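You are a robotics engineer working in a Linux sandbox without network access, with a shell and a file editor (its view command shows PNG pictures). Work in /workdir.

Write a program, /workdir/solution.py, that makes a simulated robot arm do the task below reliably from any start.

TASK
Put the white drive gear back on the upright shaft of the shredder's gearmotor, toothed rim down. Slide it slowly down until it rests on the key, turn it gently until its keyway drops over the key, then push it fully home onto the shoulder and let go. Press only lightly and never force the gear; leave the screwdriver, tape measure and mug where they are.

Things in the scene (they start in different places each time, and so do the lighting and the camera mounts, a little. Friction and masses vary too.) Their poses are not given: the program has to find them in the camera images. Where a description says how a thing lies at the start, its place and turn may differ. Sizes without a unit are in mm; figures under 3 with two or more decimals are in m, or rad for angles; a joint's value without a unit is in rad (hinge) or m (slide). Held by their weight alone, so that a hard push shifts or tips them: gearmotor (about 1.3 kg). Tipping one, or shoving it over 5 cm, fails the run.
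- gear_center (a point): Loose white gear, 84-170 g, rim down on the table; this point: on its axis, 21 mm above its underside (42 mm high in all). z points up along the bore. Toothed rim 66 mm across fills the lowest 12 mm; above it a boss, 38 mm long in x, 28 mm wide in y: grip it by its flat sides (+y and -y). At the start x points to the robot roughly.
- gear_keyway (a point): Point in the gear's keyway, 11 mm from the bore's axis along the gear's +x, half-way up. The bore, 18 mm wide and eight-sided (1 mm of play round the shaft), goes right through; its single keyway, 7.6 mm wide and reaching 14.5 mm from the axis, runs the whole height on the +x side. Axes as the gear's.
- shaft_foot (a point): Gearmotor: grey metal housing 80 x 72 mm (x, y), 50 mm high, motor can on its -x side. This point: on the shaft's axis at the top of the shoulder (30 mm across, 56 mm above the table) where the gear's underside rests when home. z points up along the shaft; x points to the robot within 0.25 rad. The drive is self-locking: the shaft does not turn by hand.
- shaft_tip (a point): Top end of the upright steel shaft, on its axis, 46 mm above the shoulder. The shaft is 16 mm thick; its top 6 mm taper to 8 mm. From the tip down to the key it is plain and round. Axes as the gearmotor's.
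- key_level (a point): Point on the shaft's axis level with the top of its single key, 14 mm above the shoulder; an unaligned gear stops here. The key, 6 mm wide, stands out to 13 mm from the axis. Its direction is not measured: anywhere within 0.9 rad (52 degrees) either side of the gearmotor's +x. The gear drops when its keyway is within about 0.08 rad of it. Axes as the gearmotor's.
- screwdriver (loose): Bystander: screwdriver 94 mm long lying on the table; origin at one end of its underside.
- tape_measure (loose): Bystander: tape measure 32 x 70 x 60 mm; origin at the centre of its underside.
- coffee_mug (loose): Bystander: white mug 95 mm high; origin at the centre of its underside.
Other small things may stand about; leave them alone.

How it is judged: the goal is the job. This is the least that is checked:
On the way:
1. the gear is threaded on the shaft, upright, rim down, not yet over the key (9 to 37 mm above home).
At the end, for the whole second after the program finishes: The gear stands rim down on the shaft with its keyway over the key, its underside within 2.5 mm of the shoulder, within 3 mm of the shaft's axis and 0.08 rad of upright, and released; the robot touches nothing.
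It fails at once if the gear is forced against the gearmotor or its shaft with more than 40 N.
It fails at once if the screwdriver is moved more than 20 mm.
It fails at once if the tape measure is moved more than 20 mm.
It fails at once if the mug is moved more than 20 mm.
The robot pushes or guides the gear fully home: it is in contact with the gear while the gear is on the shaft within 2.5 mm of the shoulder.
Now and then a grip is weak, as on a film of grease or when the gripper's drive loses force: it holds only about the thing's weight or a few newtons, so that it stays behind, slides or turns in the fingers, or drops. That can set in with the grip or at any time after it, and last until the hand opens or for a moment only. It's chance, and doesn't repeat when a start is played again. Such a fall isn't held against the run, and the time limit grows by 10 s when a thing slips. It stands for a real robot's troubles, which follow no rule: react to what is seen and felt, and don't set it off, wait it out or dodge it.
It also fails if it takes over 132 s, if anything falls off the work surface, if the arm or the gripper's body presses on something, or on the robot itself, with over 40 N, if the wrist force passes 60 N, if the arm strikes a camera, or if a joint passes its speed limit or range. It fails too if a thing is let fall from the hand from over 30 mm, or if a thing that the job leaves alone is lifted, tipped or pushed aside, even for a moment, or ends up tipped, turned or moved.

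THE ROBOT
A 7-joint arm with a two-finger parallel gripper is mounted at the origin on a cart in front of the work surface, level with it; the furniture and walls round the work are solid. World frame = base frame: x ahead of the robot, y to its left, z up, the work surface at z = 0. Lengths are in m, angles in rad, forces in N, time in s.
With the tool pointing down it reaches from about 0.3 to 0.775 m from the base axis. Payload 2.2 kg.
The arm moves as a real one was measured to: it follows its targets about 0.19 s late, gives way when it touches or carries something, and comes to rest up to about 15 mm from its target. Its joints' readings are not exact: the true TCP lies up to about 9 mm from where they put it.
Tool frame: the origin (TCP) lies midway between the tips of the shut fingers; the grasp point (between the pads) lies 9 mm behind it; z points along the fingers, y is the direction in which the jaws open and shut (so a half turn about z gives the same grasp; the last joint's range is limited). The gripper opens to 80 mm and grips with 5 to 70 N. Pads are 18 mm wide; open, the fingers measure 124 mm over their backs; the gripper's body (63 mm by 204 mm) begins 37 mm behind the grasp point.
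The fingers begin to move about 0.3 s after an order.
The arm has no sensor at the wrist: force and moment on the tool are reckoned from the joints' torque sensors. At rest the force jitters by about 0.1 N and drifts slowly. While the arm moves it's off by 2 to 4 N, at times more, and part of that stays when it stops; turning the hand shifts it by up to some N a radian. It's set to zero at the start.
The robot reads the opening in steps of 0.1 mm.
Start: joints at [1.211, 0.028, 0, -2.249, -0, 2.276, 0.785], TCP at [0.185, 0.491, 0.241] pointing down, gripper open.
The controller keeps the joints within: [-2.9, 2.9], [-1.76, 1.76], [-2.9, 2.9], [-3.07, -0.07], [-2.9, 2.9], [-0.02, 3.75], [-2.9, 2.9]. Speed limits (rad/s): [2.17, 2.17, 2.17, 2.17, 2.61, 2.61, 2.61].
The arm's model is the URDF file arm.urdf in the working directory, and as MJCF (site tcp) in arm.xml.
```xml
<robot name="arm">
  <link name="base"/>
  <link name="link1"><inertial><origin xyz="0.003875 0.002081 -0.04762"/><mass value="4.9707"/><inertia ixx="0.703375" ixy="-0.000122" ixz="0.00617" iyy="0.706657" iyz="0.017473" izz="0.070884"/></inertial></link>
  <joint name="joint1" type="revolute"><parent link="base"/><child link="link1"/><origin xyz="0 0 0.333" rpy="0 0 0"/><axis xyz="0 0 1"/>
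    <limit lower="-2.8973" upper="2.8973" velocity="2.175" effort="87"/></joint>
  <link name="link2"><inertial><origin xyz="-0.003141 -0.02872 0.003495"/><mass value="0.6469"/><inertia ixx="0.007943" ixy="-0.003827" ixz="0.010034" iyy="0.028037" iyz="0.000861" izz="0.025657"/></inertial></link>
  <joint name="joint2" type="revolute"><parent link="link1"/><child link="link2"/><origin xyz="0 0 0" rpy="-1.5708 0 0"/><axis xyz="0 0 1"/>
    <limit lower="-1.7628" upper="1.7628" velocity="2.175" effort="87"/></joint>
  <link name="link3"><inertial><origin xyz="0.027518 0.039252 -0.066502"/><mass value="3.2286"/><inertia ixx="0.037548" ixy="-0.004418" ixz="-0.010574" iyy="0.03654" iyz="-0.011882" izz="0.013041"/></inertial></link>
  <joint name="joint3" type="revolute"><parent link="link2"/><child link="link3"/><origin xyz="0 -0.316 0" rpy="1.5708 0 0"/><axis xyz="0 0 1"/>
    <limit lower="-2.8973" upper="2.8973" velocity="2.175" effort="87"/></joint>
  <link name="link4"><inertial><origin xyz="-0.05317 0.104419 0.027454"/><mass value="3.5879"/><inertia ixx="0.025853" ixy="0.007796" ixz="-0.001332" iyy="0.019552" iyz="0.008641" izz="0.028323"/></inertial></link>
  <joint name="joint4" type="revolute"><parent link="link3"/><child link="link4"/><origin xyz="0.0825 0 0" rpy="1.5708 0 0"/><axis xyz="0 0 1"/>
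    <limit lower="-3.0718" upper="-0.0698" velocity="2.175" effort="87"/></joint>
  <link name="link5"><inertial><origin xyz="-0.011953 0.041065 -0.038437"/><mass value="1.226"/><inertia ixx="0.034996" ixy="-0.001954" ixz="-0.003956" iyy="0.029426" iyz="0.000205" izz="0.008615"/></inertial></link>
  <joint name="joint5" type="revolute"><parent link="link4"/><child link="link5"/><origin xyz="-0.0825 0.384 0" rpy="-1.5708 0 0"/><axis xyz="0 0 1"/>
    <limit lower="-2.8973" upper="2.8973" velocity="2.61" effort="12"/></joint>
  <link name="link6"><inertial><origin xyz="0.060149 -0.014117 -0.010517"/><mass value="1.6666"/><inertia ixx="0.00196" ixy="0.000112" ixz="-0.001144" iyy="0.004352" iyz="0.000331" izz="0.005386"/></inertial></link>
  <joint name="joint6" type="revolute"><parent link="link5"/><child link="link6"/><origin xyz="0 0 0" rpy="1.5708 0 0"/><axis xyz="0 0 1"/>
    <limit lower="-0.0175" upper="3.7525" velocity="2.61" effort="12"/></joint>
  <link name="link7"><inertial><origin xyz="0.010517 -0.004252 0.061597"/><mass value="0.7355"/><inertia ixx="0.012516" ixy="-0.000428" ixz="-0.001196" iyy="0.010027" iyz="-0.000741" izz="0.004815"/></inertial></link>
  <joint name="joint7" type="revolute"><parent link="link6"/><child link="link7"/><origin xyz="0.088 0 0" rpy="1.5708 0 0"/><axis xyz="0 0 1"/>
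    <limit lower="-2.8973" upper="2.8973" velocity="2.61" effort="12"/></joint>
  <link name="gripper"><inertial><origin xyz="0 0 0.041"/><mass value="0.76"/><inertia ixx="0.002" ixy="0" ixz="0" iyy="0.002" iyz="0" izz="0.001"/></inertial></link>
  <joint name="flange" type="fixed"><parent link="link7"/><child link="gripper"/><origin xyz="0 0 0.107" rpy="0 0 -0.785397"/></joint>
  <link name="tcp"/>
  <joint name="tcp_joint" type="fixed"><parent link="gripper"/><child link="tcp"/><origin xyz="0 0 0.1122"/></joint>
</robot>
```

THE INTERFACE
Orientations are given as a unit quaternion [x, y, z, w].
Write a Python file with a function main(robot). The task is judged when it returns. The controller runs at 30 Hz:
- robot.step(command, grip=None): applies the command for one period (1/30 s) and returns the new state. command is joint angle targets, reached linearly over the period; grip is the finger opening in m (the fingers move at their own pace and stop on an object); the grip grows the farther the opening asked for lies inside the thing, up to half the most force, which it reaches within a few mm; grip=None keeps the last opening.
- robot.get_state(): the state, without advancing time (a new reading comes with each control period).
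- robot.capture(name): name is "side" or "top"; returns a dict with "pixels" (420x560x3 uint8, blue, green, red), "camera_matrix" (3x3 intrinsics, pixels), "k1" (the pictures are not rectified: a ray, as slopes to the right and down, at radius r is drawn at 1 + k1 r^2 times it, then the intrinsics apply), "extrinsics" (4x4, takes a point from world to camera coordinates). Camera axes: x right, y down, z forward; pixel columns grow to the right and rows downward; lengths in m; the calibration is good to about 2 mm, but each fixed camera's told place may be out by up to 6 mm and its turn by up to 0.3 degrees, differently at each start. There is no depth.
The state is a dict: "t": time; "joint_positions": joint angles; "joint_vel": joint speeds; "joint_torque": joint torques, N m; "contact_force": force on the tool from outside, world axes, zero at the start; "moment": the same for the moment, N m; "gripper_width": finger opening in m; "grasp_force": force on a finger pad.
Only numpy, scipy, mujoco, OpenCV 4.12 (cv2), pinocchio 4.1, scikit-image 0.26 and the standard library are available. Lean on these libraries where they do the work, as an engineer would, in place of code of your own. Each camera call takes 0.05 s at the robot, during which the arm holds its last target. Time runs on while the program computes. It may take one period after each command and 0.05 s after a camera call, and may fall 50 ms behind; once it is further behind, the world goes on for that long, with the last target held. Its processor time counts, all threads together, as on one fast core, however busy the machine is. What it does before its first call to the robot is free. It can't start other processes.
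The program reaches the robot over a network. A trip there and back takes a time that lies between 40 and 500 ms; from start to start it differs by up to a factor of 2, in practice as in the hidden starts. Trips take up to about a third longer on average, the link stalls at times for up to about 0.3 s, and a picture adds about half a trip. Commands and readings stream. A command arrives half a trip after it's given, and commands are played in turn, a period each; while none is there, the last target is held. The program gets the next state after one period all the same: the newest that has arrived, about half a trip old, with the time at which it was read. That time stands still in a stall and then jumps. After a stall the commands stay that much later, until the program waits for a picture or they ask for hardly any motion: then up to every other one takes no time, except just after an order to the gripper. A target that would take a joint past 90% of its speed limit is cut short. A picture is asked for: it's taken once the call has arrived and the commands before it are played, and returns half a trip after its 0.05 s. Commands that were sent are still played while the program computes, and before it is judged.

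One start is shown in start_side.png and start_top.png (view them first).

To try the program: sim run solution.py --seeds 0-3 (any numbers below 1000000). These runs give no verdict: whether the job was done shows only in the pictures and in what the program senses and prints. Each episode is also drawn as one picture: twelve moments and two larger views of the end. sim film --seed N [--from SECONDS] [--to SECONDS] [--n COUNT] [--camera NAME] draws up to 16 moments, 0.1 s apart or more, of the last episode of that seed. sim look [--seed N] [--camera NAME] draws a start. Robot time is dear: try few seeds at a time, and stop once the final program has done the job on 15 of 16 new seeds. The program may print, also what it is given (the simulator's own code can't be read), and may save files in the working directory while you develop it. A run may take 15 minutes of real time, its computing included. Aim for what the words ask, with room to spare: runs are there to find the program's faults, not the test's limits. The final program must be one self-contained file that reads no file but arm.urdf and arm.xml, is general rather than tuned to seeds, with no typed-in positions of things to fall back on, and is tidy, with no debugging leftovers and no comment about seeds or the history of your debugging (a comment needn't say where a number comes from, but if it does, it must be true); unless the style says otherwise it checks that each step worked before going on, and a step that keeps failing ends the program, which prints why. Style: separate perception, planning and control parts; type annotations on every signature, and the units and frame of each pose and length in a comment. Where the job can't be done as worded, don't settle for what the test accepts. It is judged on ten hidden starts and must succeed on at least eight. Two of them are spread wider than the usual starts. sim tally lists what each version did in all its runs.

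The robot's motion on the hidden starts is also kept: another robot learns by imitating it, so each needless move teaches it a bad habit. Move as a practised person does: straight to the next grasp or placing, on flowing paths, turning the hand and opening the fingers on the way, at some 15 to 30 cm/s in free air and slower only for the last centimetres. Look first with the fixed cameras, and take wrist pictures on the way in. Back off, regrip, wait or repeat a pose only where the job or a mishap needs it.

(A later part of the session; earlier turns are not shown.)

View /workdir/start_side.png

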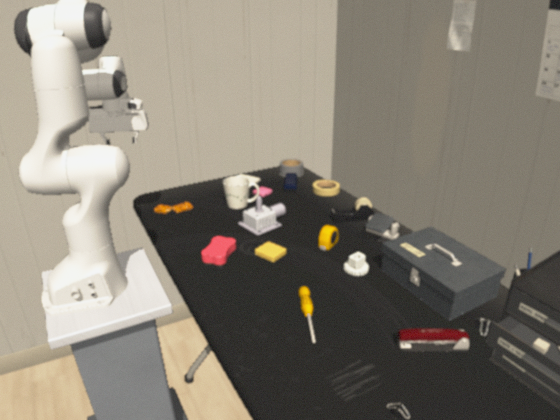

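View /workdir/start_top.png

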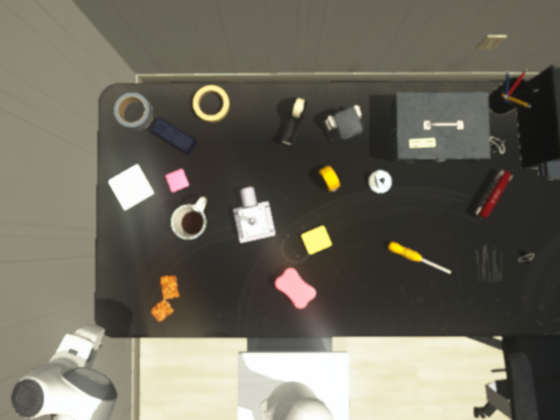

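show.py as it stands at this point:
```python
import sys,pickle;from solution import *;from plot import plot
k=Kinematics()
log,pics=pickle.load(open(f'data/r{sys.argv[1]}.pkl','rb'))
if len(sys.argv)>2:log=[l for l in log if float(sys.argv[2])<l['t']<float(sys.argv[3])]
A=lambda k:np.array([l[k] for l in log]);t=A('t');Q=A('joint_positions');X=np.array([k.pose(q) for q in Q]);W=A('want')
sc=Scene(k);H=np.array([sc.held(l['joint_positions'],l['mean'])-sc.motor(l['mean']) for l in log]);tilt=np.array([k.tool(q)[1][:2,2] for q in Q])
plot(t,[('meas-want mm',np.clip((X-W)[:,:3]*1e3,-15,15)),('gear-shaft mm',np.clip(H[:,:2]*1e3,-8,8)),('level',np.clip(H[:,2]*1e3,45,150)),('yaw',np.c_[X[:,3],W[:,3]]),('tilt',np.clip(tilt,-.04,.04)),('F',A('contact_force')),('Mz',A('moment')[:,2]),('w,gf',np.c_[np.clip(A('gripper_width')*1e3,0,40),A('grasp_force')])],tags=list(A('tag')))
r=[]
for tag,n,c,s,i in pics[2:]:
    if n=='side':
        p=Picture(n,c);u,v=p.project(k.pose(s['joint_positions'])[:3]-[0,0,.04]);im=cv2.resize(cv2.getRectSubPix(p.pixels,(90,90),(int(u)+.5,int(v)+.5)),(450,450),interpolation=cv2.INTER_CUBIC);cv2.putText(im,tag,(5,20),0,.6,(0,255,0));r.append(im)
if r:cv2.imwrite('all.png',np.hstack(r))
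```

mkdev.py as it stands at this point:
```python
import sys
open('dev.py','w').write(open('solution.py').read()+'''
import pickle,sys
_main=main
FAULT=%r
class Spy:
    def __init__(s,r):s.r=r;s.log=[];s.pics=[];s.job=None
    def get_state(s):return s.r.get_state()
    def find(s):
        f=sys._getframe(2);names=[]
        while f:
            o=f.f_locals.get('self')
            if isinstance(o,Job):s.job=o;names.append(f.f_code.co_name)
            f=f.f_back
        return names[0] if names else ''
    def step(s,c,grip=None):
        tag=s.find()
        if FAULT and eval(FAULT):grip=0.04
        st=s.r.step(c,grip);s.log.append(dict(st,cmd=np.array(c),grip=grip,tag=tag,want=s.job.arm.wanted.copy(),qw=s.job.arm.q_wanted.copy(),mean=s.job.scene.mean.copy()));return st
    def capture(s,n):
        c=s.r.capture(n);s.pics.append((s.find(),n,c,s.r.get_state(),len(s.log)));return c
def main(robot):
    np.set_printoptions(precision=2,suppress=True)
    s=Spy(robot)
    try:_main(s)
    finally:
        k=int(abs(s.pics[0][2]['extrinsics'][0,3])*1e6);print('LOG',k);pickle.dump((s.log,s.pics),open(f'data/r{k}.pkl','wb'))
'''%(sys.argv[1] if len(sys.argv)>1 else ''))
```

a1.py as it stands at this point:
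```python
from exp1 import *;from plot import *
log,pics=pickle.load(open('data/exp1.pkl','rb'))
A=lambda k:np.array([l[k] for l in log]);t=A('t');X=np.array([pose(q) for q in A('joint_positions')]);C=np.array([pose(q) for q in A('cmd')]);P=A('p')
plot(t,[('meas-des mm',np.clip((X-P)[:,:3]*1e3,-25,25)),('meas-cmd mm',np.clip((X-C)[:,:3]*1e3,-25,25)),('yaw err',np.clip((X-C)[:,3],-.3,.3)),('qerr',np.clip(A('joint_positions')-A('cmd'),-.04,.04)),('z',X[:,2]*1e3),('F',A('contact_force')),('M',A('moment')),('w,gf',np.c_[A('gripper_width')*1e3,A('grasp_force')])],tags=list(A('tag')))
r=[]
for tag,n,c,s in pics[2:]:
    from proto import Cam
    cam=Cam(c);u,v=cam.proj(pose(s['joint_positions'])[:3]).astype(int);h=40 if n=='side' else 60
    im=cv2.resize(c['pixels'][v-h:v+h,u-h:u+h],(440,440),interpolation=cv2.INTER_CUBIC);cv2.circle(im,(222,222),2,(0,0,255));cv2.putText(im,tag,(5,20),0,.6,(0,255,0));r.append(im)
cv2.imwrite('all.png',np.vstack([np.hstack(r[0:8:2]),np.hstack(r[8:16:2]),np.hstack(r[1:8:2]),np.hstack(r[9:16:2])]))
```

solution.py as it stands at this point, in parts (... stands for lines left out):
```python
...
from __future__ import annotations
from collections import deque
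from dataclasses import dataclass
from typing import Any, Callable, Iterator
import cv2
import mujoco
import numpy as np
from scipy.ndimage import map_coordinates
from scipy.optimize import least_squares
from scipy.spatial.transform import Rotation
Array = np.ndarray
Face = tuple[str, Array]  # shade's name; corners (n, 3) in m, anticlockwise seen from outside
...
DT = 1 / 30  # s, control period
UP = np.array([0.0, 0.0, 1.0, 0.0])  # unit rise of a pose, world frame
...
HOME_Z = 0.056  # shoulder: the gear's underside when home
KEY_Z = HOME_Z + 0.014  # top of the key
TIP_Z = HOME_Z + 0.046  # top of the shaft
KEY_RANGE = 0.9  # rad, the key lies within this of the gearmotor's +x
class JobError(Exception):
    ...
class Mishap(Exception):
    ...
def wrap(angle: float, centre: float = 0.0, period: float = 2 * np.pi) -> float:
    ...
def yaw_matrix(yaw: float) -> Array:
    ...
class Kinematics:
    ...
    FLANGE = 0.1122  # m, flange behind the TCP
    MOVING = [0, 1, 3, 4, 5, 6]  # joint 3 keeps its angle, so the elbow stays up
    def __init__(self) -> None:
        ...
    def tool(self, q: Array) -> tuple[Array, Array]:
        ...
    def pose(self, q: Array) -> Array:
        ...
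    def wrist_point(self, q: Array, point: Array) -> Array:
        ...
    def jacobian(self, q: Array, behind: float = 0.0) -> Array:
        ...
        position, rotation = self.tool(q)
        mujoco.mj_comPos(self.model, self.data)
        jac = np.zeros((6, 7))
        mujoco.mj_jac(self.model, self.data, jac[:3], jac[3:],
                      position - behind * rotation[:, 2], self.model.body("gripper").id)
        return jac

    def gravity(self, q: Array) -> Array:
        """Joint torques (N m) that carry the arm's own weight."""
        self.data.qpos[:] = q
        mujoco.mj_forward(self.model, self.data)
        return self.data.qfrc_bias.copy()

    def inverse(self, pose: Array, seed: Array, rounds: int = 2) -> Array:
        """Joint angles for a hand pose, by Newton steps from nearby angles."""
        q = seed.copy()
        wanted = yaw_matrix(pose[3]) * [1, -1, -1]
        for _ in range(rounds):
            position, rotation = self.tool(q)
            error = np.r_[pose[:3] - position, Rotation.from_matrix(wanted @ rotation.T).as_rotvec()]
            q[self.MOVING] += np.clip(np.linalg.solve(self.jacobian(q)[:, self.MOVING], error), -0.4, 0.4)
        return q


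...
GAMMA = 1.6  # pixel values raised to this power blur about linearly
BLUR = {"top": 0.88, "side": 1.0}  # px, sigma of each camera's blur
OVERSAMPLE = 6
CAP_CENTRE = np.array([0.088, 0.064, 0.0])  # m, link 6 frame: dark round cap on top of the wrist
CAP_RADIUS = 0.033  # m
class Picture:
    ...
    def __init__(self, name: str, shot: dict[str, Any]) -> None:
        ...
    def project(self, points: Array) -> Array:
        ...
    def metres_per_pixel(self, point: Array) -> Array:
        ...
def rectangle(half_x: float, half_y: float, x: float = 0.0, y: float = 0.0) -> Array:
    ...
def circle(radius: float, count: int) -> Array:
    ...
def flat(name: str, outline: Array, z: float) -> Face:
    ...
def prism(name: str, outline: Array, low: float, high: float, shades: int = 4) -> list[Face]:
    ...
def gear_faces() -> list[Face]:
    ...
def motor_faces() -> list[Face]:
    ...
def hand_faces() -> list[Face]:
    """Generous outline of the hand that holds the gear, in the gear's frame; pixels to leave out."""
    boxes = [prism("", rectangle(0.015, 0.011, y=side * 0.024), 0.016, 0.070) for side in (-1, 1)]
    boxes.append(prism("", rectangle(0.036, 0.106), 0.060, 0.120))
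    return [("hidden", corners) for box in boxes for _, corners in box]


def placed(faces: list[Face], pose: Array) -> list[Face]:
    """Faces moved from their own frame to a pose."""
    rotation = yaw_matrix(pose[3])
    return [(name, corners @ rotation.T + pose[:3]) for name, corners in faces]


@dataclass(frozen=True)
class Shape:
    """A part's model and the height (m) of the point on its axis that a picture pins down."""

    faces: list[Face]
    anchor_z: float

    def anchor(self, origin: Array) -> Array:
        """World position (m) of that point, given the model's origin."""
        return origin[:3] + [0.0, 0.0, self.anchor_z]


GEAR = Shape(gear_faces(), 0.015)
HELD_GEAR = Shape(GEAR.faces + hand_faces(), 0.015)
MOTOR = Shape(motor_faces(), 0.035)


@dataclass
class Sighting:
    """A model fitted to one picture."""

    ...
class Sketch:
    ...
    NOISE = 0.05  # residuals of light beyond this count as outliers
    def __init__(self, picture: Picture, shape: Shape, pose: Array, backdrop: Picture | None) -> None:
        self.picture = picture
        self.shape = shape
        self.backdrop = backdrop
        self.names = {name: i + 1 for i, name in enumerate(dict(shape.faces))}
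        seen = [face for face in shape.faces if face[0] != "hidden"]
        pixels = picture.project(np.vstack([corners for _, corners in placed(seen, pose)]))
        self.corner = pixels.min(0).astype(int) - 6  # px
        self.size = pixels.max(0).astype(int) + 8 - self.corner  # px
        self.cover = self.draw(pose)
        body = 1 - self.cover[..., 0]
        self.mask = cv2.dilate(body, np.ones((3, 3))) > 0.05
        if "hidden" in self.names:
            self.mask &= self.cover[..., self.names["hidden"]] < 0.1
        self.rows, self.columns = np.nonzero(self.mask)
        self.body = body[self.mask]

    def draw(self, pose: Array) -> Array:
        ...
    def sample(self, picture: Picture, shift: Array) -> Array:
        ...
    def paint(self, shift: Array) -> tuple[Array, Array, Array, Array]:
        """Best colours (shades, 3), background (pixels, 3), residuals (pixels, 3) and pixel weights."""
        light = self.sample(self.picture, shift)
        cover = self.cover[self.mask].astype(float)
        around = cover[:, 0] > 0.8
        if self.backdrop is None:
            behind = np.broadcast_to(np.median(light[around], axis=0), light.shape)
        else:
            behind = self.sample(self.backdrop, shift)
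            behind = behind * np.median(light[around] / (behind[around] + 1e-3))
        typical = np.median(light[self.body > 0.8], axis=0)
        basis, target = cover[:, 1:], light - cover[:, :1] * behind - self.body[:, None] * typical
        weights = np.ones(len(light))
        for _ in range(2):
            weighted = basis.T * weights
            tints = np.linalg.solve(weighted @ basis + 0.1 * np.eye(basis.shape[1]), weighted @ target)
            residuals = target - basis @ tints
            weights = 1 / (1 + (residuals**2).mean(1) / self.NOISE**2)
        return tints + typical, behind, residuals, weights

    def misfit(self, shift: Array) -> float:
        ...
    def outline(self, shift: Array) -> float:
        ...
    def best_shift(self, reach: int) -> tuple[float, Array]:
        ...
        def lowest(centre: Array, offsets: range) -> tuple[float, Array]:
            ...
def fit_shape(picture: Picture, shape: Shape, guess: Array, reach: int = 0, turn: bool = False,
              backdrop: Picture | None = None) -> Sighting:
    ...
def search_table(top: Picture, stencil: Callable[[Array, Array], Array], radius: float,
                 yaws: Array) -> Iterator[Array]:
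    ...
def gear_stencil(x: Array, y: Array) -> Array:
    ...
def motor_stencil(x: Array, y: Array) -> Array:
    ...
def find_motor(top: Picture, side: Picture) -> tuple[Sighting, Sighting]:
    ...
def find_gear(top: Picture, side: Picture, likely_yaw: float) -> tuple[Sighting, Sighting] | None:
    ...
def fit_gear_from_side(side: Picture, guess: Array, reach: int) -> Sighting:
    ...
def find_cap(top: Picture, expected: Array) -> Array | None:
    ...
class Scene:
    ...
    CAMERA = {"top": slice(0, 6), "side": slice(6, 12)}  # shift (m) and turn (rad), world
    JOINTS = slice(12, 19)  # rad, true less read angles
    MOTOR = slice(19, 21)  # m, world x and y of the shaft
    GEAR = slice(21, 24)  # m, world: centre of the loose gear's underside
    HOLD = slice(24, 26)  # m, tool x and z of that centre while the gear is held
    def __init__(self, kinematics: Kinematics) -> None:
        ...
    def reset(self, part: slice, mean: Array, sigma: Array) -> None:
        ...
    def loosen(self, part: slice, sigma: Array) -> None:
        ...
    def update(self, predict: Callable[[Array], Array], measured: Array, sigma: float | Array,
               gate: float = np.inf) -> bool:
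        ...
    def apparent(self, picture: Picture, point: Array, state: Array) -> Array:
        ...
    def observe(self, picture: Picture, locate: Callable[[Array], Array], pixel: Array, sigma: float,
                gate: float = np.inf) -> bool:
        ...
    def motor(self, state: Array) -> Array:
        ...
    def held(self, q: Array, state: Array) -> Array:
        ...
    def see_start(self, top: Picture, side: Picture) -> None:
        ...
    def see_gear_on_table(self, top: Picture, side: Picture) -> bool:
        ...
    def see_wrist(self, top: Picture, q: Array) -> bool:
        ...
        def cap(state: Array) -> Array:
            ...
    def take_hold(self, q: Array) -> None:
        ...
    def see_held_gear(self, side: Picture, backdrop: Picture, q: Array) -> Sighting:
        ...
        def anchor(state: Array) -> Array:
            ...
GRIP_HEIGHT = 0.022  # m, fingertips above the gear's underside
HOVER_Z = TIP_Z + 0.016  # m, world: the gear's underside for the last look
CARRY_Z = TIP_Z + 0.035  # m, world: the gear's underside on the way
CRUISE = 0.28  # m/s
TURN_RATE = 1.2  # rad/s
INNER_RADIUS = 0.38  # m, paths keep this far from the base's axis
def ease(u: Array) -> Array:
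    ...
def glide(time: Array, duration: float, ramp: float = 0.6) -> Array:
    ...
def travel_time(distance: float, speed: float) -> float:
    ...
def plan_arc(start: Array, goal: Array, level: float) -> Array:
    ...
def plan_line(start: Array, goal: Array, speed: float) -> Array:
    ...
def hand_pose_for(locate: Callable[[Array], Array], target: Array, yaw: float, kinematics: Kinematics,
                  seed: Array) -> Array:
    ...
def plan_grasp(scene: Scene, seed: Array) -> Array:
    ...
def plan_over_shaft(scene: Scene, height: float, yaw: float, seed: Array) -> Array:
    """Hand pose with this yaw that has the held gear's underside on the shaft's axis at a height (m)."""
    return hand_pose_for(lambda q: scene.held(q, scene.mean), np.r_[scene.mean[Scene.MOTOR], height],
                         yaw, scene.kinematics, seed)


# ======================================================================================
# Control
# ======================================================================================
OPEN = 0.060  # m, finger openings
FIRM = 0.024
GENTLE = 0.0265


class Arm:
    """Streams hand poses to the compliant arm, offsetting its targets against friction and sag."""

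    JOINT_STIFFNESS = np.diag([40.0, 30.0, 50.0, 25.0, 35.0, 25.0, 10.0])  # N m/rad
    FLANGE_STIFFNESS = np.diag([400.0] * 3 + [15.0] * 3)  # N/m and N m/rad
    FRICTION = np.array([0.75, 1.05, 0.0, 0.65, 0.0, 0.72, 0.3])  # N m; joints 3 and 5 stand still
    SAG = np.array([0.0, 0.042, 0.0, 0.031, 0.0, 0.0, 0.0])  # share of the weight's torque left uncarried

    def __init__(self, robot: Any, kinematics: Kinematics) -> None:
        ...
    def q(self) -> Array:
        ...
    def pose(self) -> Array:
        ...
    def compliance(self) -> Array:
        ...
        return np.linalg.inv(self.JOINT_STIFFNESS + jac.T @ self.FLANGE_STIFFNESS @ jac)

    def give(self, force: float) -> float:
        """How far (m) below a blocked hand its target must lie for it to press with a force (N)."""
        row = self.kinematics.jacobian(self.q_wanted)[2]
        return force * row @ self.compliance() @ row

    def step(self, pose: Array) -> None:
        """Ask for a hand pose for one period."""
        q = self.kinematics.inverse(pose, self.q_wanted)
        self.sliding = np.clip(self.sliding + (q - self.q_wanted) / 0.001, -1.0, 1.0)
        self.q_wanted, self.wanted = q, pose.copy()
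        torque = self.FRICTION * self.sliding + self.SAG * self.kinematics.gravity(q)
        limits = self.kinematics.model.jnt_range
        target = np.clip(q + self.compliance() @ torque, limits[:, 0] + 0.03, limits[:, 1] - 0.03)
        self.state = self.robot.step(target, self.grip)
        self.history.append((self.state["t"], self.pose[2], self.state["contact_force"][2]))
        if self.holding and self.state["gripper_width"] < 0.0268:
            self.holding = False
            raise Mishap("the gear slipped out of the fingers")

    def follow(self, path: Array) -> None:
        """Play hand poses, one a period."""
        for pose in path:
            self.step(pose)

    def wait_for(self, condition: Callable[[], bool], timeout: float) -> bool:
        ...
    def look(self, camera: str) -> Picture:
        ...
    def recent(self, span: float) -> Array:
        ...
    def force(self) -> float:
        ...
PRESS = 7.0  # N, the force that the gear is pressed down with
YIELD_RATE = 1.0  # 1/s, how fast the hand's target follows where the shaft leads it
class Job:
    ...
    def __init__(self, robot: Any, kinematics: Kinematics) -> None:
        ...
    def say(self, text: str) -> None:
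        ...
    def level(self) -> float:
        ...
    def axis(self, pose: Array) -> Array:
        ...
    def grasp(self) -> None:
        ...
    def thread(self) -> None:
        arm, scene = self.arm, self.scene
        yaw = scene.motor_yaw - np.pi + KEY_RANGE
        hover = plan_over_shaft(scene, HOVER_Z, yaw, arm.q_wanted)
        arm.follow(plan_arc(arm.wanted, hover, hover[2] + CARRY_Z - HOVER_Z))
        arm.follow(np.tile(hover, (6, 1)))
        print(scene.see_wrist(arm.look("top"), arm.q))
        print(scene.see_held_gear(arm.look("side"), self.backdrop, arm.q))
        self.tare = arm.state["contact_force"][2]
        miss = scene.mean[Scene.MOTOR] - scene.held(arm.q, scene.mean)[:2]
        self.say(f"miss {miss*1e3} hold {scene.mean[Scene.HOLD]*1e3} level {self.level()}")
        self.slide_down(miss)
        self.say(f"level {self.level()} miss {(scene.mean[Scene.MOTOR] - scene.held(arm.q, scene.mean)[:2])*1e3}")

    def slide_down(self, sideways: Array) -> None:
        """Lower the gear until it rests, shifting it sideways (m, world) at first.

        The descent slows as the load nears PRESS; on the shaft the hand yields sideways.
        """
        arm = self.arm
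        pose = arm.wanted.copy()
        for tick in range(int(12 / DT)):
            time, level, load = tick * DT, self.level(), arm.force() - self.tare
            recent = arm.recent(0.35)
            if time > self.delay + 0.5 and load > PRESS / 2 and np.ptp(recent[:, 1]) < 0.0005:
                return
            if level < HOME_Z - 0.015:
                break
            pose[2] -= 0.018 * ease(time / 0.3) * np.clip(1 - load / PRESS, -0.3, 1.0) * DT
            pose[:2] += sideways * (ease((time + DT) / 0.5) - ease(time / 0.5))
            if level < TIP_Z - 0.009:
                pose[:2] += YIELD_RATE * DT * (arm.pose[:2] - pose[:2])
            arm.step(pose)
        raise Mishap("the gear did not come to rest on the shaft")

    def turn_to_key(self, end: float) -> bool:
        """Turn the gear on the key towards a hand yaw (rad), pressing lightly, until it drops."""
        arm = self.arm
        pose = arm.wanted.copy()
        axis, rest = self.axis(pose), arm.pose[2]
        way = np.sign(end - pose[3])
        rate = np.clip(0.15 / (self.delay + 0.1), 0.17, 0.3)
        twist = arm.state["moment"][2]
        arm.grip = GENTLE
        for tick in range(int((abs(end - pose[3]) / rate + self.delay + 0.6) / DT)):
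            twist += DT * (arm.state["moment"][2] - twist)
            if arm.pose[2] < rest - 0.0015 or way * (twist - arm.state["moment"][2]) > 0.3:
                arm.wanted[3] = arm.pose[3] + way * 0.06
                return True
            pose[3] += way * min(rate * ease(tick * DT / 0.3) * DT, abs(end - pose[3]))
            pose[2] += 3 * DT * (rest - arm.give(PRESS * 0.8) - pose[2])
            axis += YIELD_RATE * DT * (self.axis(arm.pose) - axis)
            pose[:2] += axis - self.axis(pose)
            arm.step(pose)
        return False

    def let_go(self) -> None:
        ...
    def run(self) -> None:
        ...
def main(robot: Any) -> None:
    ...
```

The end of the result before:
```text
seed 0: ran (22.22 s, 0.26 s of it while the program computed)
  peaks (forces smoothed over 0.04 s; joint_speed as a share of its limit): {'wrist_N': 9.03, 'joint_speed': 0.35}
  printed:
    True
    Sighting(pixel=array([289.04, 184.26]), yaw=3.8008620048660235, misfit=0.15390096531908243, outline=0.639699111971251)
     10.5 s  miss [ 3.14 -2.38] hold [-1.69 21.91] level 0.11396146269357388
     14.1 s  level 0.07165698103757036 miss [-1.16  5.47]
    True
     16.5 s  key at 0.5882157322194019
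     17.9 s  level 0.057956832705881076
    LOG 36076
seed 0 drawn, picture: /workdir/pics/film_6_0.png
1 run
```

```bash
cd /workdir; python show.py 36076
```

View /workdir/plot.png

View /workdir/all.png

View /workdir/pics/film_6_0.png

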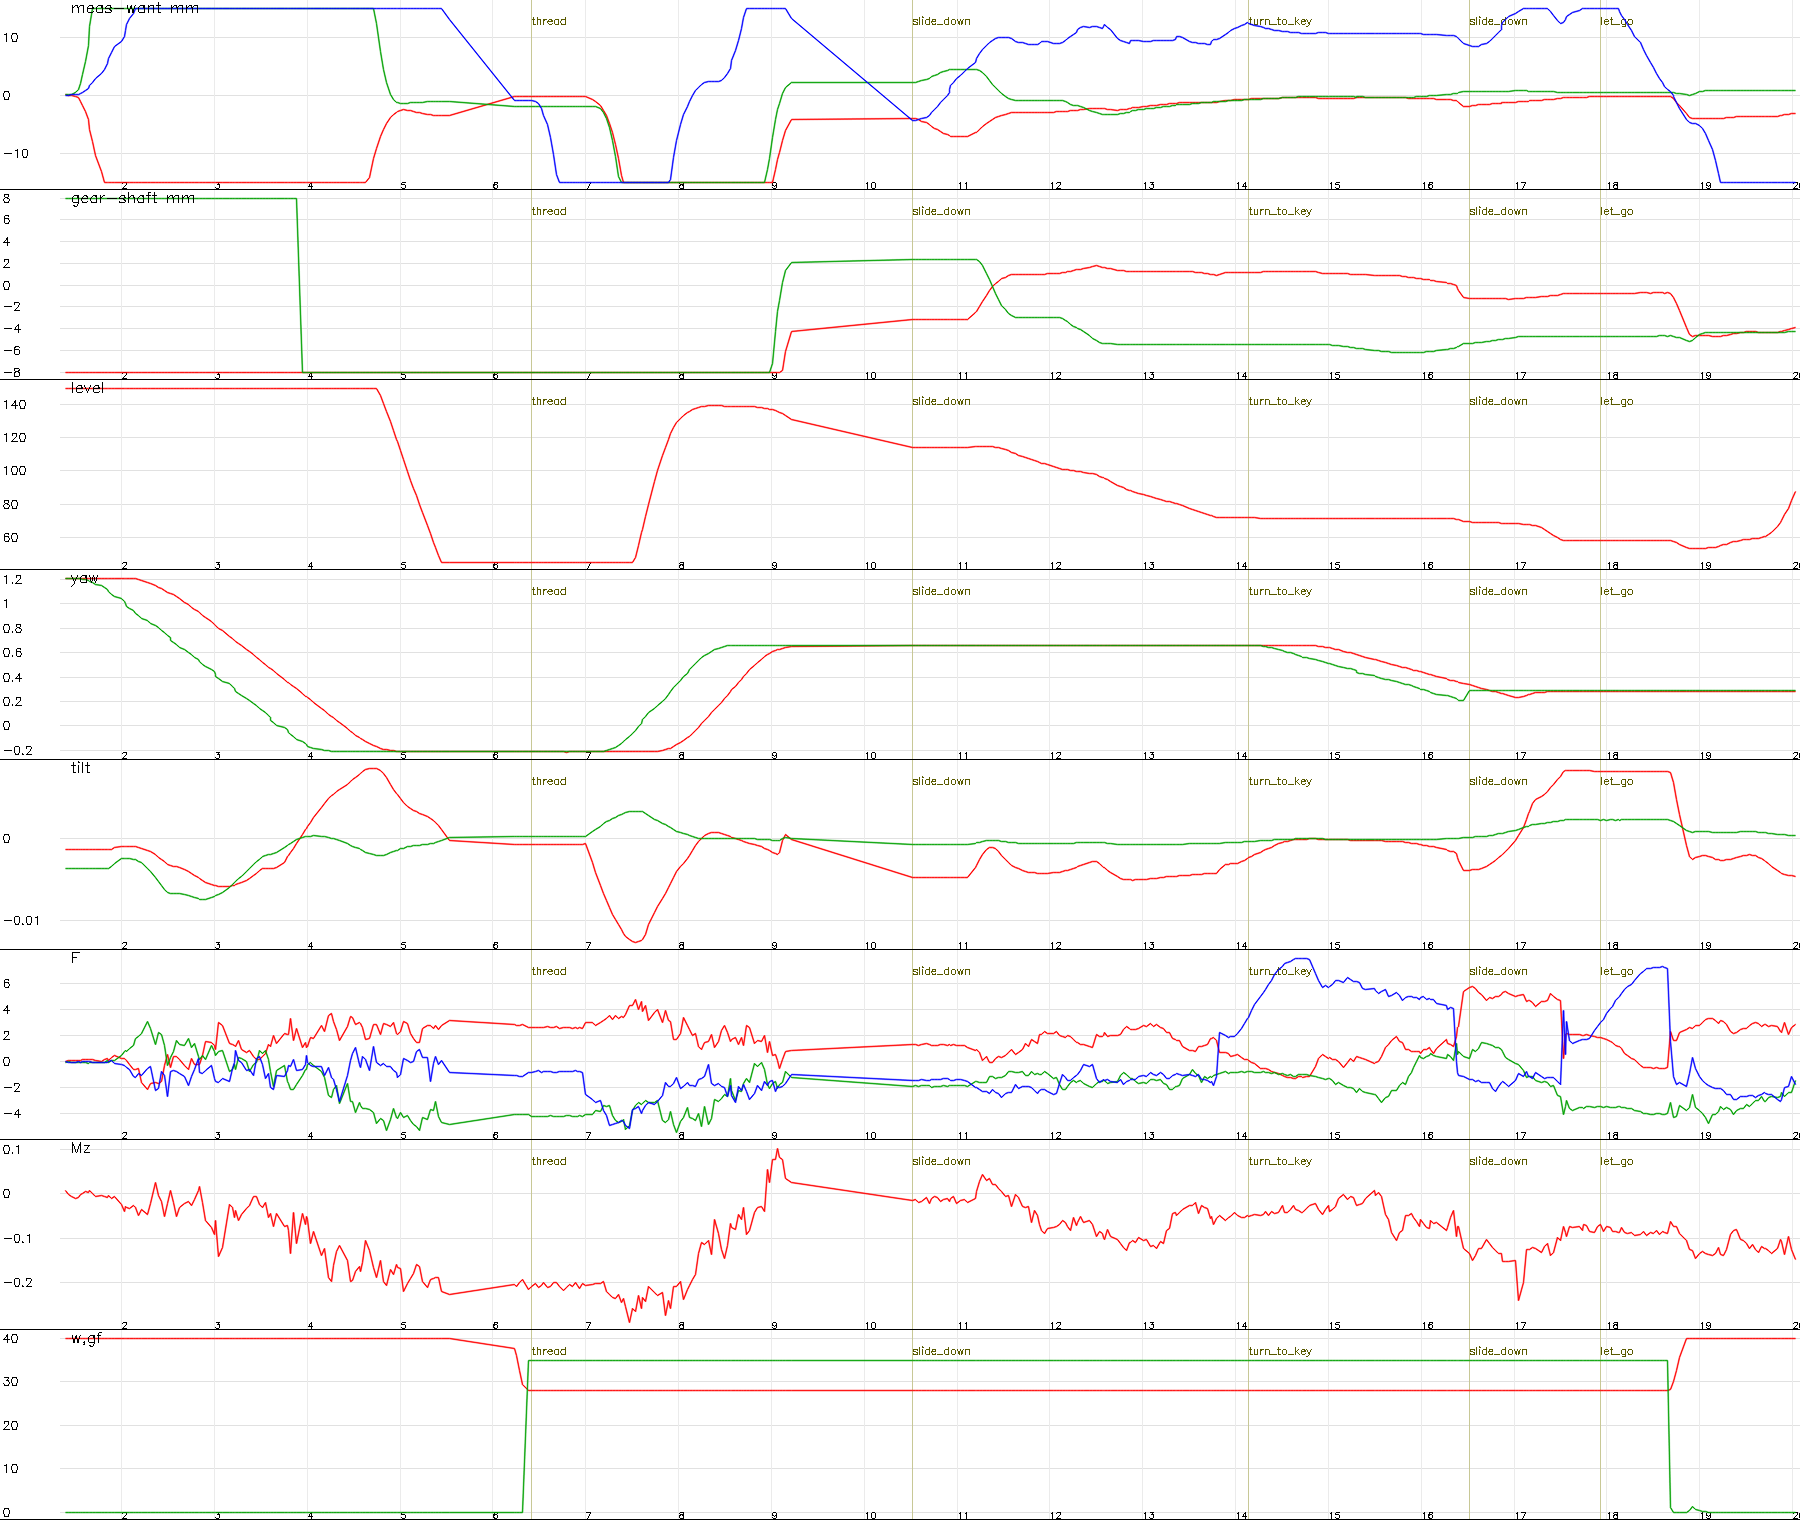

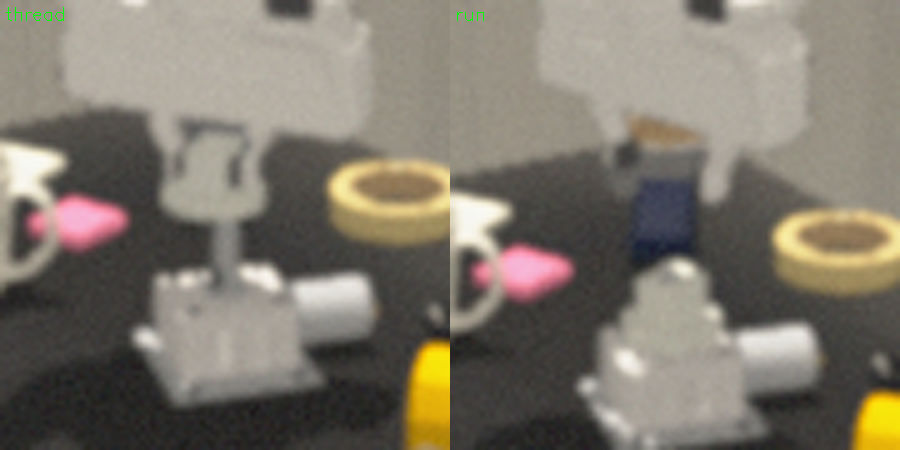

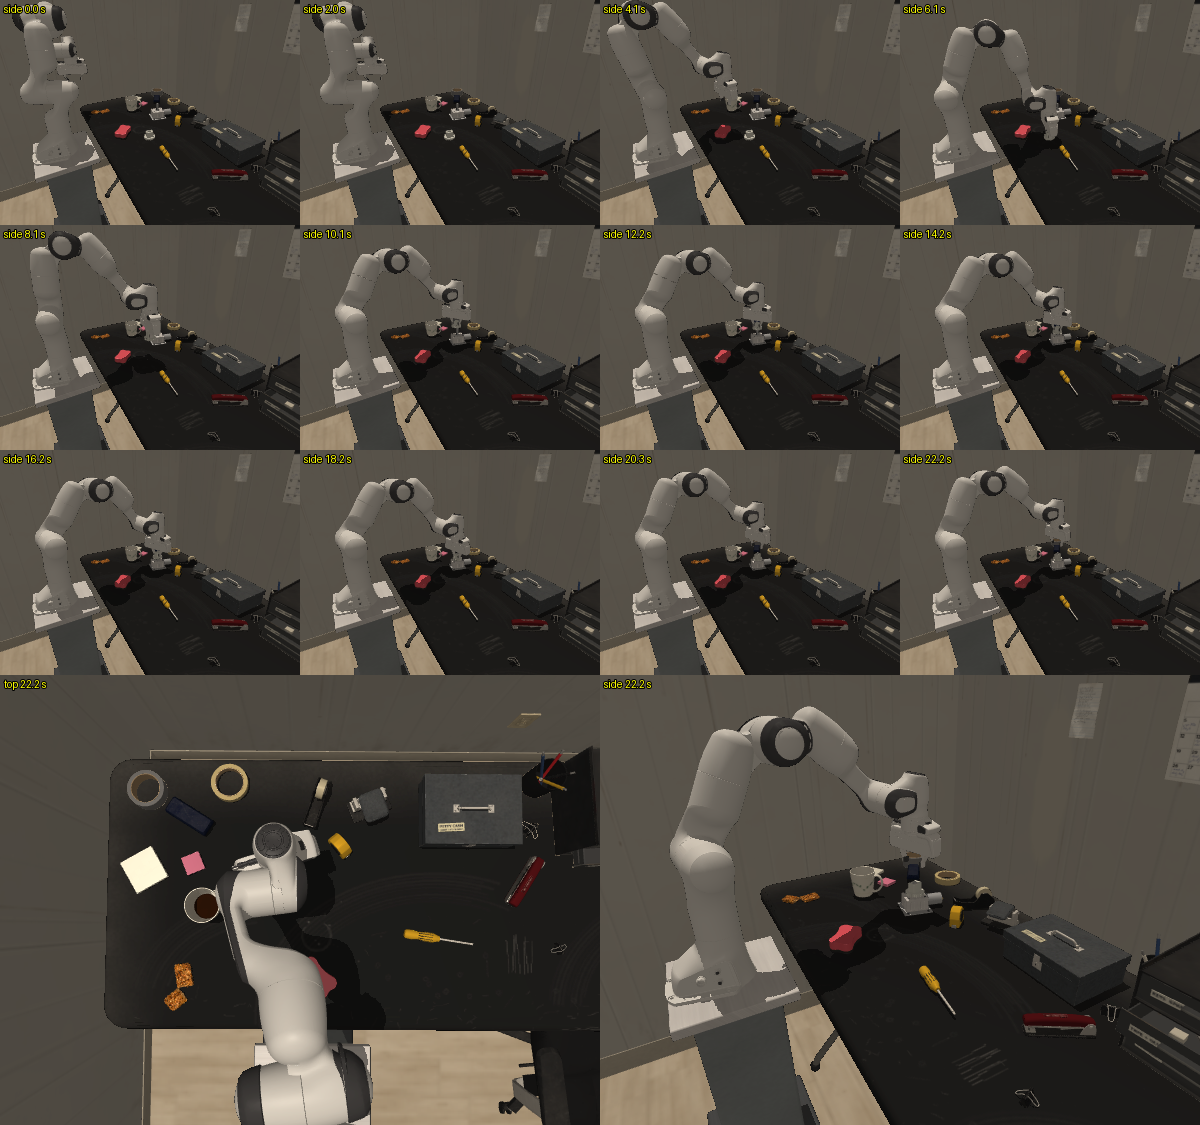

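```bash
cd /workdir; cat > replay.py <<'E'
import os;os.environ['OMP_NUM_THREADS']='1'
import sys,pickle,solution;from solution import *
np.set_printoptions(precision=2,suppress=True,linewidth=170)
k=Kinematics();ims=[]
ou=Scene.update
def up(s,p,m,sg,gate=np.inf):
    b=m-p(s.mean);r=ou(s,p,m,sg,gate);print('   innov',b,'post',m-p(s.mean),r);return r
Scene.update=up
of=solution.fit_shape
def fs(p,sh,g,*a,**kw):
    r=of(p,sh,g,*a,**kw);pose=g.copy();pose[3]=r.yaw
    for _ in range(2):pose[:3]+=p.metres_per_pixel(sh.anchor(pose))@(r.pixel-p.project(sh.anchor(pose)))
    sk=Sketch(p,sh,pose,kw.get('backdrop'));c,b,res,w=sk.paint(np.zeros(2,int));L=sk.sample(p,np.zeros(2,int));o=[]
    for v in(L,L-res):
        im=np.zeros((*sk.mask.shape,3));im[sk.mask]=255*np.clip(v,0,1)**(1/GAMMA);o.append(cv2.resize(im,(300,300),interpolation=cv2.INTER_NEAREST))
    ims.append(np.vstack(o));return r
solution.fit_shape=fs
log,pics=pickle.load(open(f'data/r{sys.argv[1]}.pkl','rb'))
P=[Picture(n,c) for _,n,c,_,_ in pics];Q=[p[3]['joint_positions'] for p in pics]
sc=Scene(k);sc.see_start(P[0],P[1]);sc.see_wrist(P[2],Q[2]);sc.take_hold(Q[2]);sc.see_wrist(P[3],Q[3]);print(sc.see_held_gear(P[4],P[1],Q[4]))
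print(sc.mean*1e3)
cv2.imwrite('all.png',np.hstack(ims).astype(np.uint8))
E
python replay.py 36076
```

View /workdir/all.png

```text
   innov [-18.54 -56.21] post [-0. -0.] True
   innov [-1.74  1.4 ] post [-0.04  0.05] True
   innov [55.81  9.13] post [0. 0.] True
   innov [ 0.22 -0.28] post [ 0.05 -0.08] True
   innov [ 0.51 -0.14] post [ 0.01 -0.01] True
   innov [-0.    0.02] post [-0.  0.] True
   innov [-0.55 -0.86] post [-0.11 -0.17] True
   innov [-2.54  2.51] post [-2.54  2.51] False
   innov [-2.54  2.51] post [-2.54  2.51] False
Sighting(pixel=array([289.  , 184.25]), yaw=3.8008620048660235, misfit=0.15154258068787121, outline=0.6396665811521657)
[  -1.87   -0.58   -4.02   -0.34   -0.87   -0.89    0.89   -0.22    1.19   -1.09    1.13    0.97   -0.78   -1.06   -1.47    1.14    0.44    0.06    0.    638.02   91.94
  458.47 -118.99    0.     -1.66   21.9 ]
```

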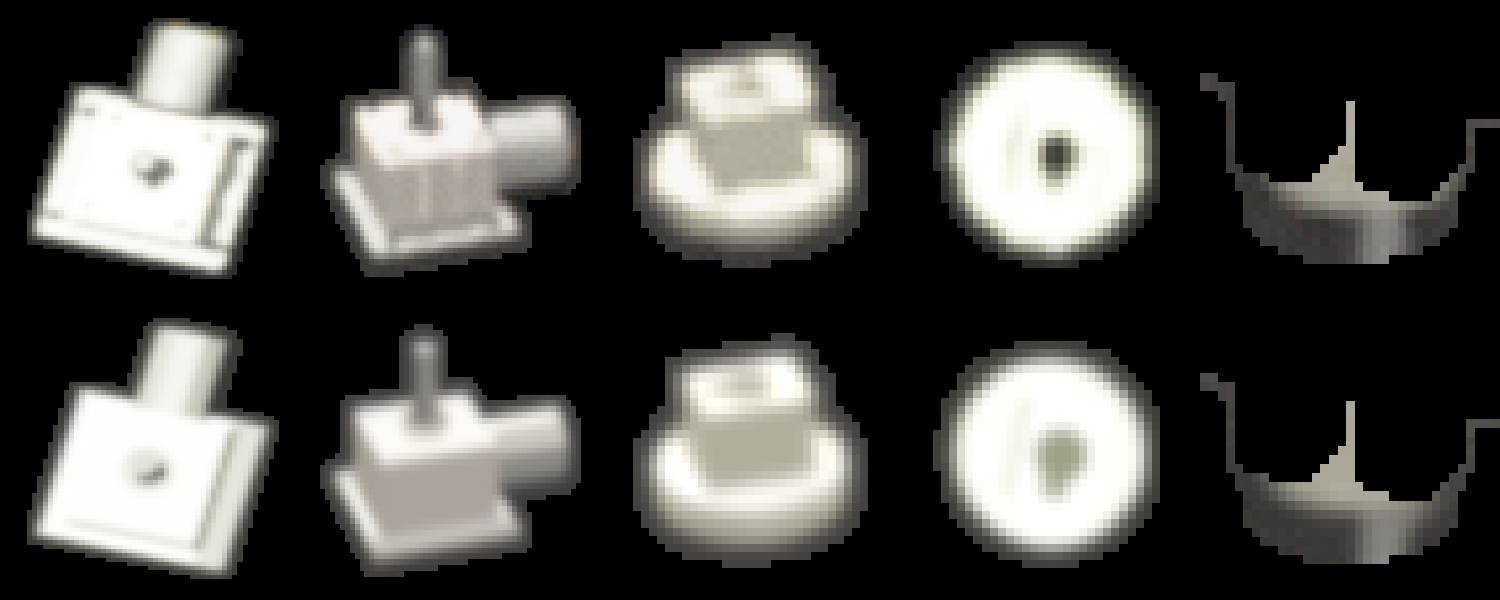

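```bash
cd /workdir; python - <<'E'
s=open('solution.py').read()
s=s.replace('''    boxes = [prism("", rectangle(0.015, 0.011, y=side * 0.024), 0.016, 0.070) for side in (-1, 1)]
    boxes.append(prism("", rectangle(0.036, 0.106), 0.060, 0.120))
''','''    boxes = [prism("", rectangle(0.012, 0.019), 0.042, 0.070), prism("", rectangle(0.036, 0.106), 0.064, 0.120)]
    for side in (-1, 1):
        boxes.append(prism("", rectangle(0.012, 0.006, y=side * 0.019), 0.020, 0.036))
        boxes.append(prism("", rectangle(0.013, 0.012, y=side * 0.025), 0.036, 0.070))
''')
s=s.replace('''self.names["hidden"]] < 0.1''','''self.names["hidden"]] < 0.3''')
s=s.replace('''        weights = np.ones(len(light))
''','''        darkest = self.shape.darkest * np.percentile(light[self.body > 0.8], 30, axis=0)
        weights = np.ones(len(light))
''')
s=s.replace('''            residuals = target - basis @ tints
''','''            tints = np.maximum(tints, darkest - typical)
            residuals = target - basis @ tints
''')
s=s.replace('''    """A part's model and the height (m) of the point on its axis that a picture pins down."""

    faces: list[Face]
    anchor_z: float
''','''    """A part's model."""

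    faces: list[Face]
    anchor_z: float  # m, height of the point on its axis that a picture pins down
    darkest: float  # no shade is darker than this share of the part's dimmer pixels
''')
s=s.replace('gear_faces(), 0.015)','gear_faces(), 0.015, 0.2)').replace('hand_faces(), 0.015)','hand_faces(), 0.015, 0.9)').replace('motor_faces(), 0.035)','motor_faces(), 0.035, 0.1)')
open('solution.py','w').write(s)
E
python replay.py 36076
cat > fr.py <<'E'
import sys,pickle,glob;from solution import *
from scipy.signal import savgol_filter
np.set_printoptions(precision=3,suppress=True,linewidth=170)
k=Kinematics();R=[[] for _ in range(7)]
for f in ['data/exp1.pkl']+glob.glob('data/r*.pkl'):
    log,_=pickle.load(open(f,'rb'));A=lambda k:np.array([l[k] for l in log]);t,i=np.unique(A('t'),return_index=True)
    Q,V,T,W=A('joint_positions')[i],A('joint_vel')[i],A('joint_torque')[i],np.c_[A('contact_force'),A('moment')][i]
    Ac=np.gradient(V,t,axis=0)
    for q,v,a,tau,w in zip(Q,V,Ac,T,W):
        g=k.gravity(q);e=tau-g+k.jacobian(q,.1122).T@w
        if np.abs(a).max()<.5 and np.abs(v).max()<.3:
            for j in range(7):
                if abs(v[j])>.008:R[j].append([e[j],np.sign(v[j]),v[j],g[j],1,abs(g[j])*np.sign(v[j]),q[j]])
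for j in range(7):
    r=np.array(R[j])
    if len(r)<20:continue
    for c in([1,4],[1,3],[1,3,4],[1,2,3,4,5],[1,4,6]):
        x=np.linalg.lstsq(r[:,c],r[:,0],rcond=None)[0];print(j+1,len(r),c,x,round((r[:,0]-r[:,c]@x).std(),3))
E
python fr.py
```

View /workdir/all.png

```text
   innov [-18.71 -56.29] post [-0. -0.] True
   innov [-1.73  1.45] post [-0.04  0.05] True
   innov [55.83  9.13] post [0. 0.] True
   innov [ 0.21 -0.33] post [ 0.05 -0.09] True
   innov [ 0.46 -0.16] post [ 0.01 -0.01] True
   innov [-0.    0.02] post [-0.  0.] True
   innov [-0.55 -0.88] post [-0.12 -0.17] True
   innov [-1.39 -0.46] post [-0.56 -0.2 ] True
Sighting(pixel=array([290.15, 181.31]), yaw=3.8008620048660235, misfit=0.20220694182633858, outline=0.9524199622385054)
[  -2.75    0.96   -4.31    0.5     0.27   -1.28    1.23   -0.01    1.2    -1.51    0.36    2.32   -0.43   -1.13    0.58    1.35    3.24   -2.31    0.01  639.17   92.59
  459.28 -118.67    0.     -0.7    21.73]
1 107 [1, 4] [ 0.77  -0.106] 0.196
1 107 [1, 3] [0.771 0.   ] 0.196
1 107 [1, 3, 4] [ 0.77   0.    -0.106] 0.196
1 107 [1, 2, 3, 4, 5] [ 0.803 -1.16   0.    -0.092  0.   ] 0.185
1 107 [1, 4, 6] [ 0.772 -0.109  0.042] 0.195
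2 489 [1, 4] [ 1.094 -1.546] 0.202
2 489 [1, 3] [1.077 0.04 ] 0.256
2 489 [1, 3, 4] [ 1.093 -0.009 -1.881] 0.2
2 489 [1, 2, 3, 4, 5] [ 0.175  1.008  0.006 -1.317  0.024] 0.187
2 489 [1, 4, 6] [ 1.091 -1.607  0.152] 0.202
3 24 [1, 4] [0.876 0.031] 0.078
3 24 [1, 3] [0.881 0.099] 0.076
3 24 [1, 3, 4] [ 0.941  1.291 -0.435] 0.06
3 24 [1, 2, 3, 4, 5] [ 0.671  1.158  0.789 -0.221  0.616] 0.056
3 24 [1, 4, 6] [ 0.986 -0.061 13.158] 0.06
4 219 [1, 4] [0.645 0.589] 0.118
4 219 [1, 3] [0.659 0.031] 0.102
4 219 [1, 3, 4] [ 0.67   0.057 -0.492] 0.098
4 219 [1, 2, 3, 4, 5] [ 0.954  1.272  0.06  -0.553 -0.017] 0.095
4 219 [1, 4, 6] [0.638 1.179 0.282] 0.115
6 483 [1, 4] [0.777 0.028] 0.124
6 483 [1, 3] [0.779 0.011] 0.124
6 483 [1, 3, 4] [ 0.687 -3.078  7.234] 0.075
6 483 [1, 2, 3, 4, 5] [ 2.913  0.538 -2.316  5.421 -0.946] 0.074
6 483 [1, 4, 6] [ 0.758 -1.675  0.683] 0.109
7 376 [1, 4] [0.322 0.003] 0.037
7 376 [1, 3] [0.322 4.328] 0.037
7 376 [1, 3, 4] [0.322 3.929 0.003] 0.037
7 376 [1, 2, 3, 4, 5] [  0.335  -0.071  -4.155  -0.001 -21.868] 0.036
7 376 [1, 4, 6] [0.322 0.001 0.004] 0.037
```

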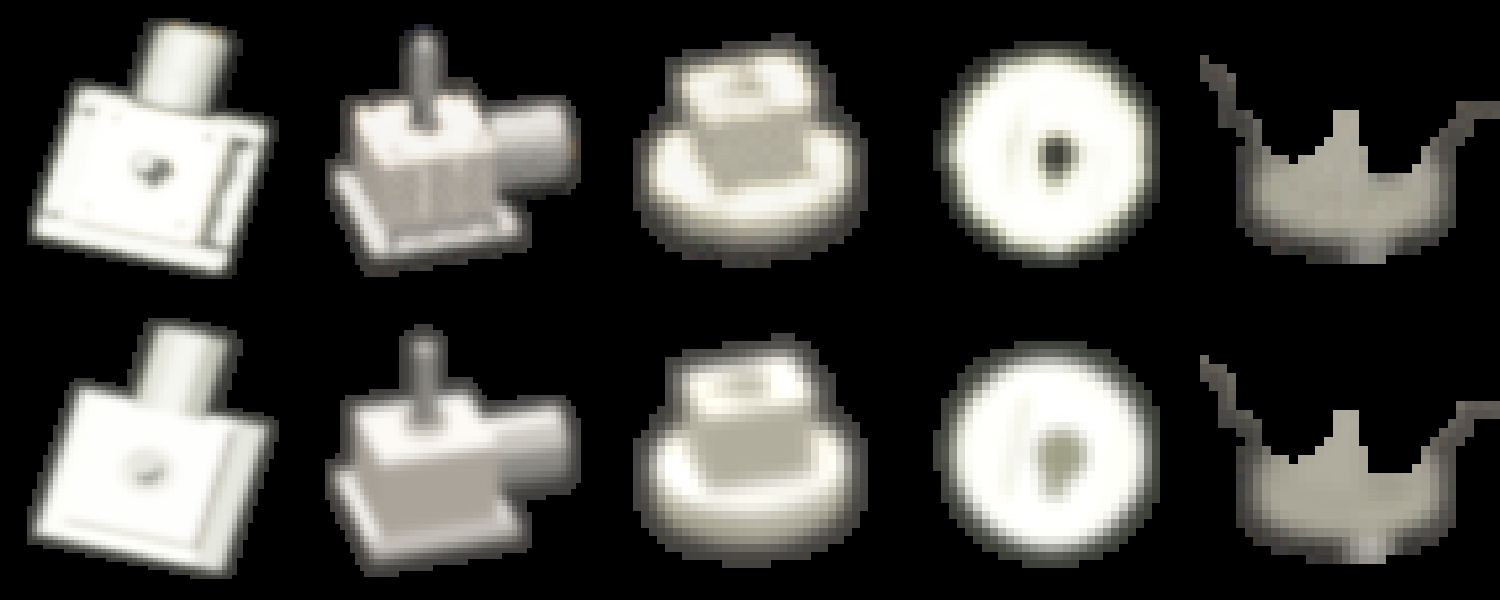

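```bash
cd /workdir; python - <<'E'
s=open('solution.py').read()
def rep(a,b):
    global s
    assert a in s,a
    s=s.replace(a,b)
rep('''        body = 1 - self.cover[..., 0]
        self.mask = cv2.dilate(body, np.ones((3, 3))) > 0.05
        if "hidden" in self.names:
            self.mask &= self.cover[..., self.names["hidden"]] < 0.3
''','''        body = 1 - self.cover[..., 0]
        hidden = self.cover[..., self.names["hidden"]] if "hidden" in self.names else 0.0
        self.mask = (cv2.dilate(body - hidden, np.ones((3, 3))) > 0.05) & (hidden < 0.3)
''')
rep('''[0.75, 1.05, 0.0, 0.65, 0.0, 0.72, 0.3]''','''[0.72, 1.05, 0.0, 0.63, 0.0, 0.74, 0.3]''')
rep('''    SAG = np.array([0.0, 0.042, 0.0, 0.031, 0.0, 0.0, 0.0])  # share of the weight's torque left uncarried
''','''    SAG = np.array([-0.1, -1.55, 0.0, 0.6, 0.0, 0.0, 0.0])  # N m that the arm's own weight control lacks
    GEAR_WEIGHT = 1.25  # N, middle of its range
''')
rep('''    def step(self, pose: Array) -> None:
        """Ask for a hand pose for one period."""
''','''    def step(self, pose: Array, guided: bool = False) -> None:
        """Ask for a hand pose for one period.

        guided: the shaft leads the hand, so friction is offset only for going down and for turning.
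        """
''')
rep('''        torque = self.FRICTION * self.sliding + self.SAG * self.kinematics.gravity(q)
''','''        jac = self.kinematics.jacobian(q)
        if guided:
            downward = np.clip(-np.linalg.pinv(jac)[:6, 2] / 0.3, -1.0, 1.0)
            self.sliding[:6] += 0.2 * (downward - self.sliding[:6])
        torque = self.FRICTION * self.sliding + self.SAG + self.holding * self.GEAR_WEIGHT * jac[2]
''')
rep('''        self.sliding = np.clip(self.sliding + (q - self.q_wanted) / 0.001, -1.0, 1.0)
''','''        free = slice(6 if guided else 0, 7)
        self.sliding[free] = np.clip(self.sliding + (q - self.q_wanted) / 0.001, -1.0, 1.0)[free]
''')
i=s.index('    def gravity(');j=s.index('    def inverse(');s=s[:i]+s[j:]
rep('''    def follow(self''','''    def restart(self) -> None:
        """Let the next move start from where the hand came to rest, not from where it was sent."""
        self.wanted[:2] = self.pose[:2]
        self.q_wanted = self.kinematics.inverse(self.wanted, self.q)

    def follow(self''')
rep('''        miss = scene.mean[Scene.MOTOR] - scene.held(arm.q, scene.mean)[:2]
''','''        arm.restart()
        miss = (plan_over_shaft(scene, TIP_Z, yaw, arm.q_wanted) - arm.wanted)[:2]
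''')
rep('''            if level < TIP_Z - 0.009:
                pose[:2] += YIELD_RATE * DT * (arm.pose[:2] - pose[:2])
            arm.step(pose)
''','''            threaded = level < TIP_Z - 0.009
            if threaded:
                pose[:2] += YIELD_RATE * DT * (arm.pose[:2] - pose[:2])
            arm.step(pose, guided=threaded or load > PRESS / 2)
''')
rep('''self.axis(pose)
            arm.step(pose)''','''self.axis(pose)
            arm.step(pose, guided=True)''')
rep('GENTLE = 0.0265','GENTLE = 0.0275')
rep('''self.state["gripper_width"] < 0.0268''','''self.state["gripper_width"] < self.grip + 0.00015''')
rep('''hover, (6, 1)''','''hover, (7, 1)''')
open('solution.py','w').write(s)
E
sed -i 's/g=k.gravity(q)/k.data.qpos[:]=q;mujoco.mj_forward(k.model,k.data);g=k.data.qfrc_bias.copy()/' fr.py
python mkdev.py; sim run dev.py --seeds 1-4
```

```text
seed 1: ran (25.36 s, 0.26 s of it while the program computed)
  peaks (forces smoothed over 0.04 s; joint_speed as a share of its limit): {'wrist_N': 13.49, 'joint_speed': 0.31}
  printed:
    True
    Sighting(pixel=array([231.89, 178.95]), yaw=4.261784245625669, misfit=0.3066027896397372, outline=0.56776756007738)
     10.5 s  miss [ 3.87 -9.02] hold [ 6.35 16.39] level 0.11858901429355082
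     14.5 s  level 0.06942758176388208 miss [-0.63  0.36]
    True
     19.8 s  key at -0.32762487129727536
     21.2 s  level 0.05567109826917411
    LOG 29607
seed 2: ran (23.8 s, 0.26 s of it while the program computed)
  peaks (forces smoothed over 0.04 s; joint_speed as a share of its limit): {'wrist_N': 5.82, 'joint_speed': 0.34}
  printed:
    True
    Sighting(pixel=array([283.54, 182.58]), yaw=3.8400466853268225, misfit=0.33832668983106784, outline=0.9346192651518983)
     10.9 s  miss [ 2.43 -6.42] hold [-2.05 19.99] level 0.11590486313912475
     15.6 s  level 0.06577766591247369 miss [-1.19  1.81]
    True
     18.7 s  key at 0.33036595171008276
     19.7 s  level 0.05871601037213697
    LOG 41138
seed 3: ran (24.89 s, 0.26 s of it while the program computed)
  peaks (forces smoothed over 0.04 s; joint_speed as a share of its limit): {'wrist_N': 9.13, 'joint_speed': 0.3}
  printed:
    True
    Sighting(pixel=array([261.99, 181.06]), yaw=4.07346221649366, misfit=0.35612458591068513, outline=0.659142031933548)
      9.4 s  miss [ 2.47 -5.09] hold [ 2.27 21.04] level 0.11721643226363991
     13.4 s  level 0.06958681761568566 miss [-1.63  1.72]
    True
     19.5 s  key at -0.7155491505648204
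     21.0 s  level 0.05603808692745365
    LOG 30958
seed 4: ran (23.27 s, 0.27 s of it while the program computed)
  peaks (forces smoothed over 0.04 s; joint_speed as a share of its limit): {'wrist_N': 7.78, 'joint_speed': 0.3}
  printed:
    False
    Sighting(pixel=array([265.17, 171.98]), yaw=3.8272051564909804, misfit=0.23221677623417186, outline=0.9030798668428611)
     10.7 s  miss [ 5.48 -4.13] hold [ 6.24 22.24] level 0.11598454210712077
     14.9 s  level 0.07006181962932378 miss [-1.69 -0.56]
    True
     18.0 s  key at 0.24645522073424386
     19.3 s  level 0.056340136708032264
    LOG 33488
seed 1 drawn, picture: /workdir/pics/film_10_1.png
seed 2 drawn, picture: /workdir/pics/film_10_2.png
seed 3 drawn, picture: /workdir/pics/film_10_3.png
seed 4 drawn, picture: /workdir/pics/film_10_4.png
4 run
```

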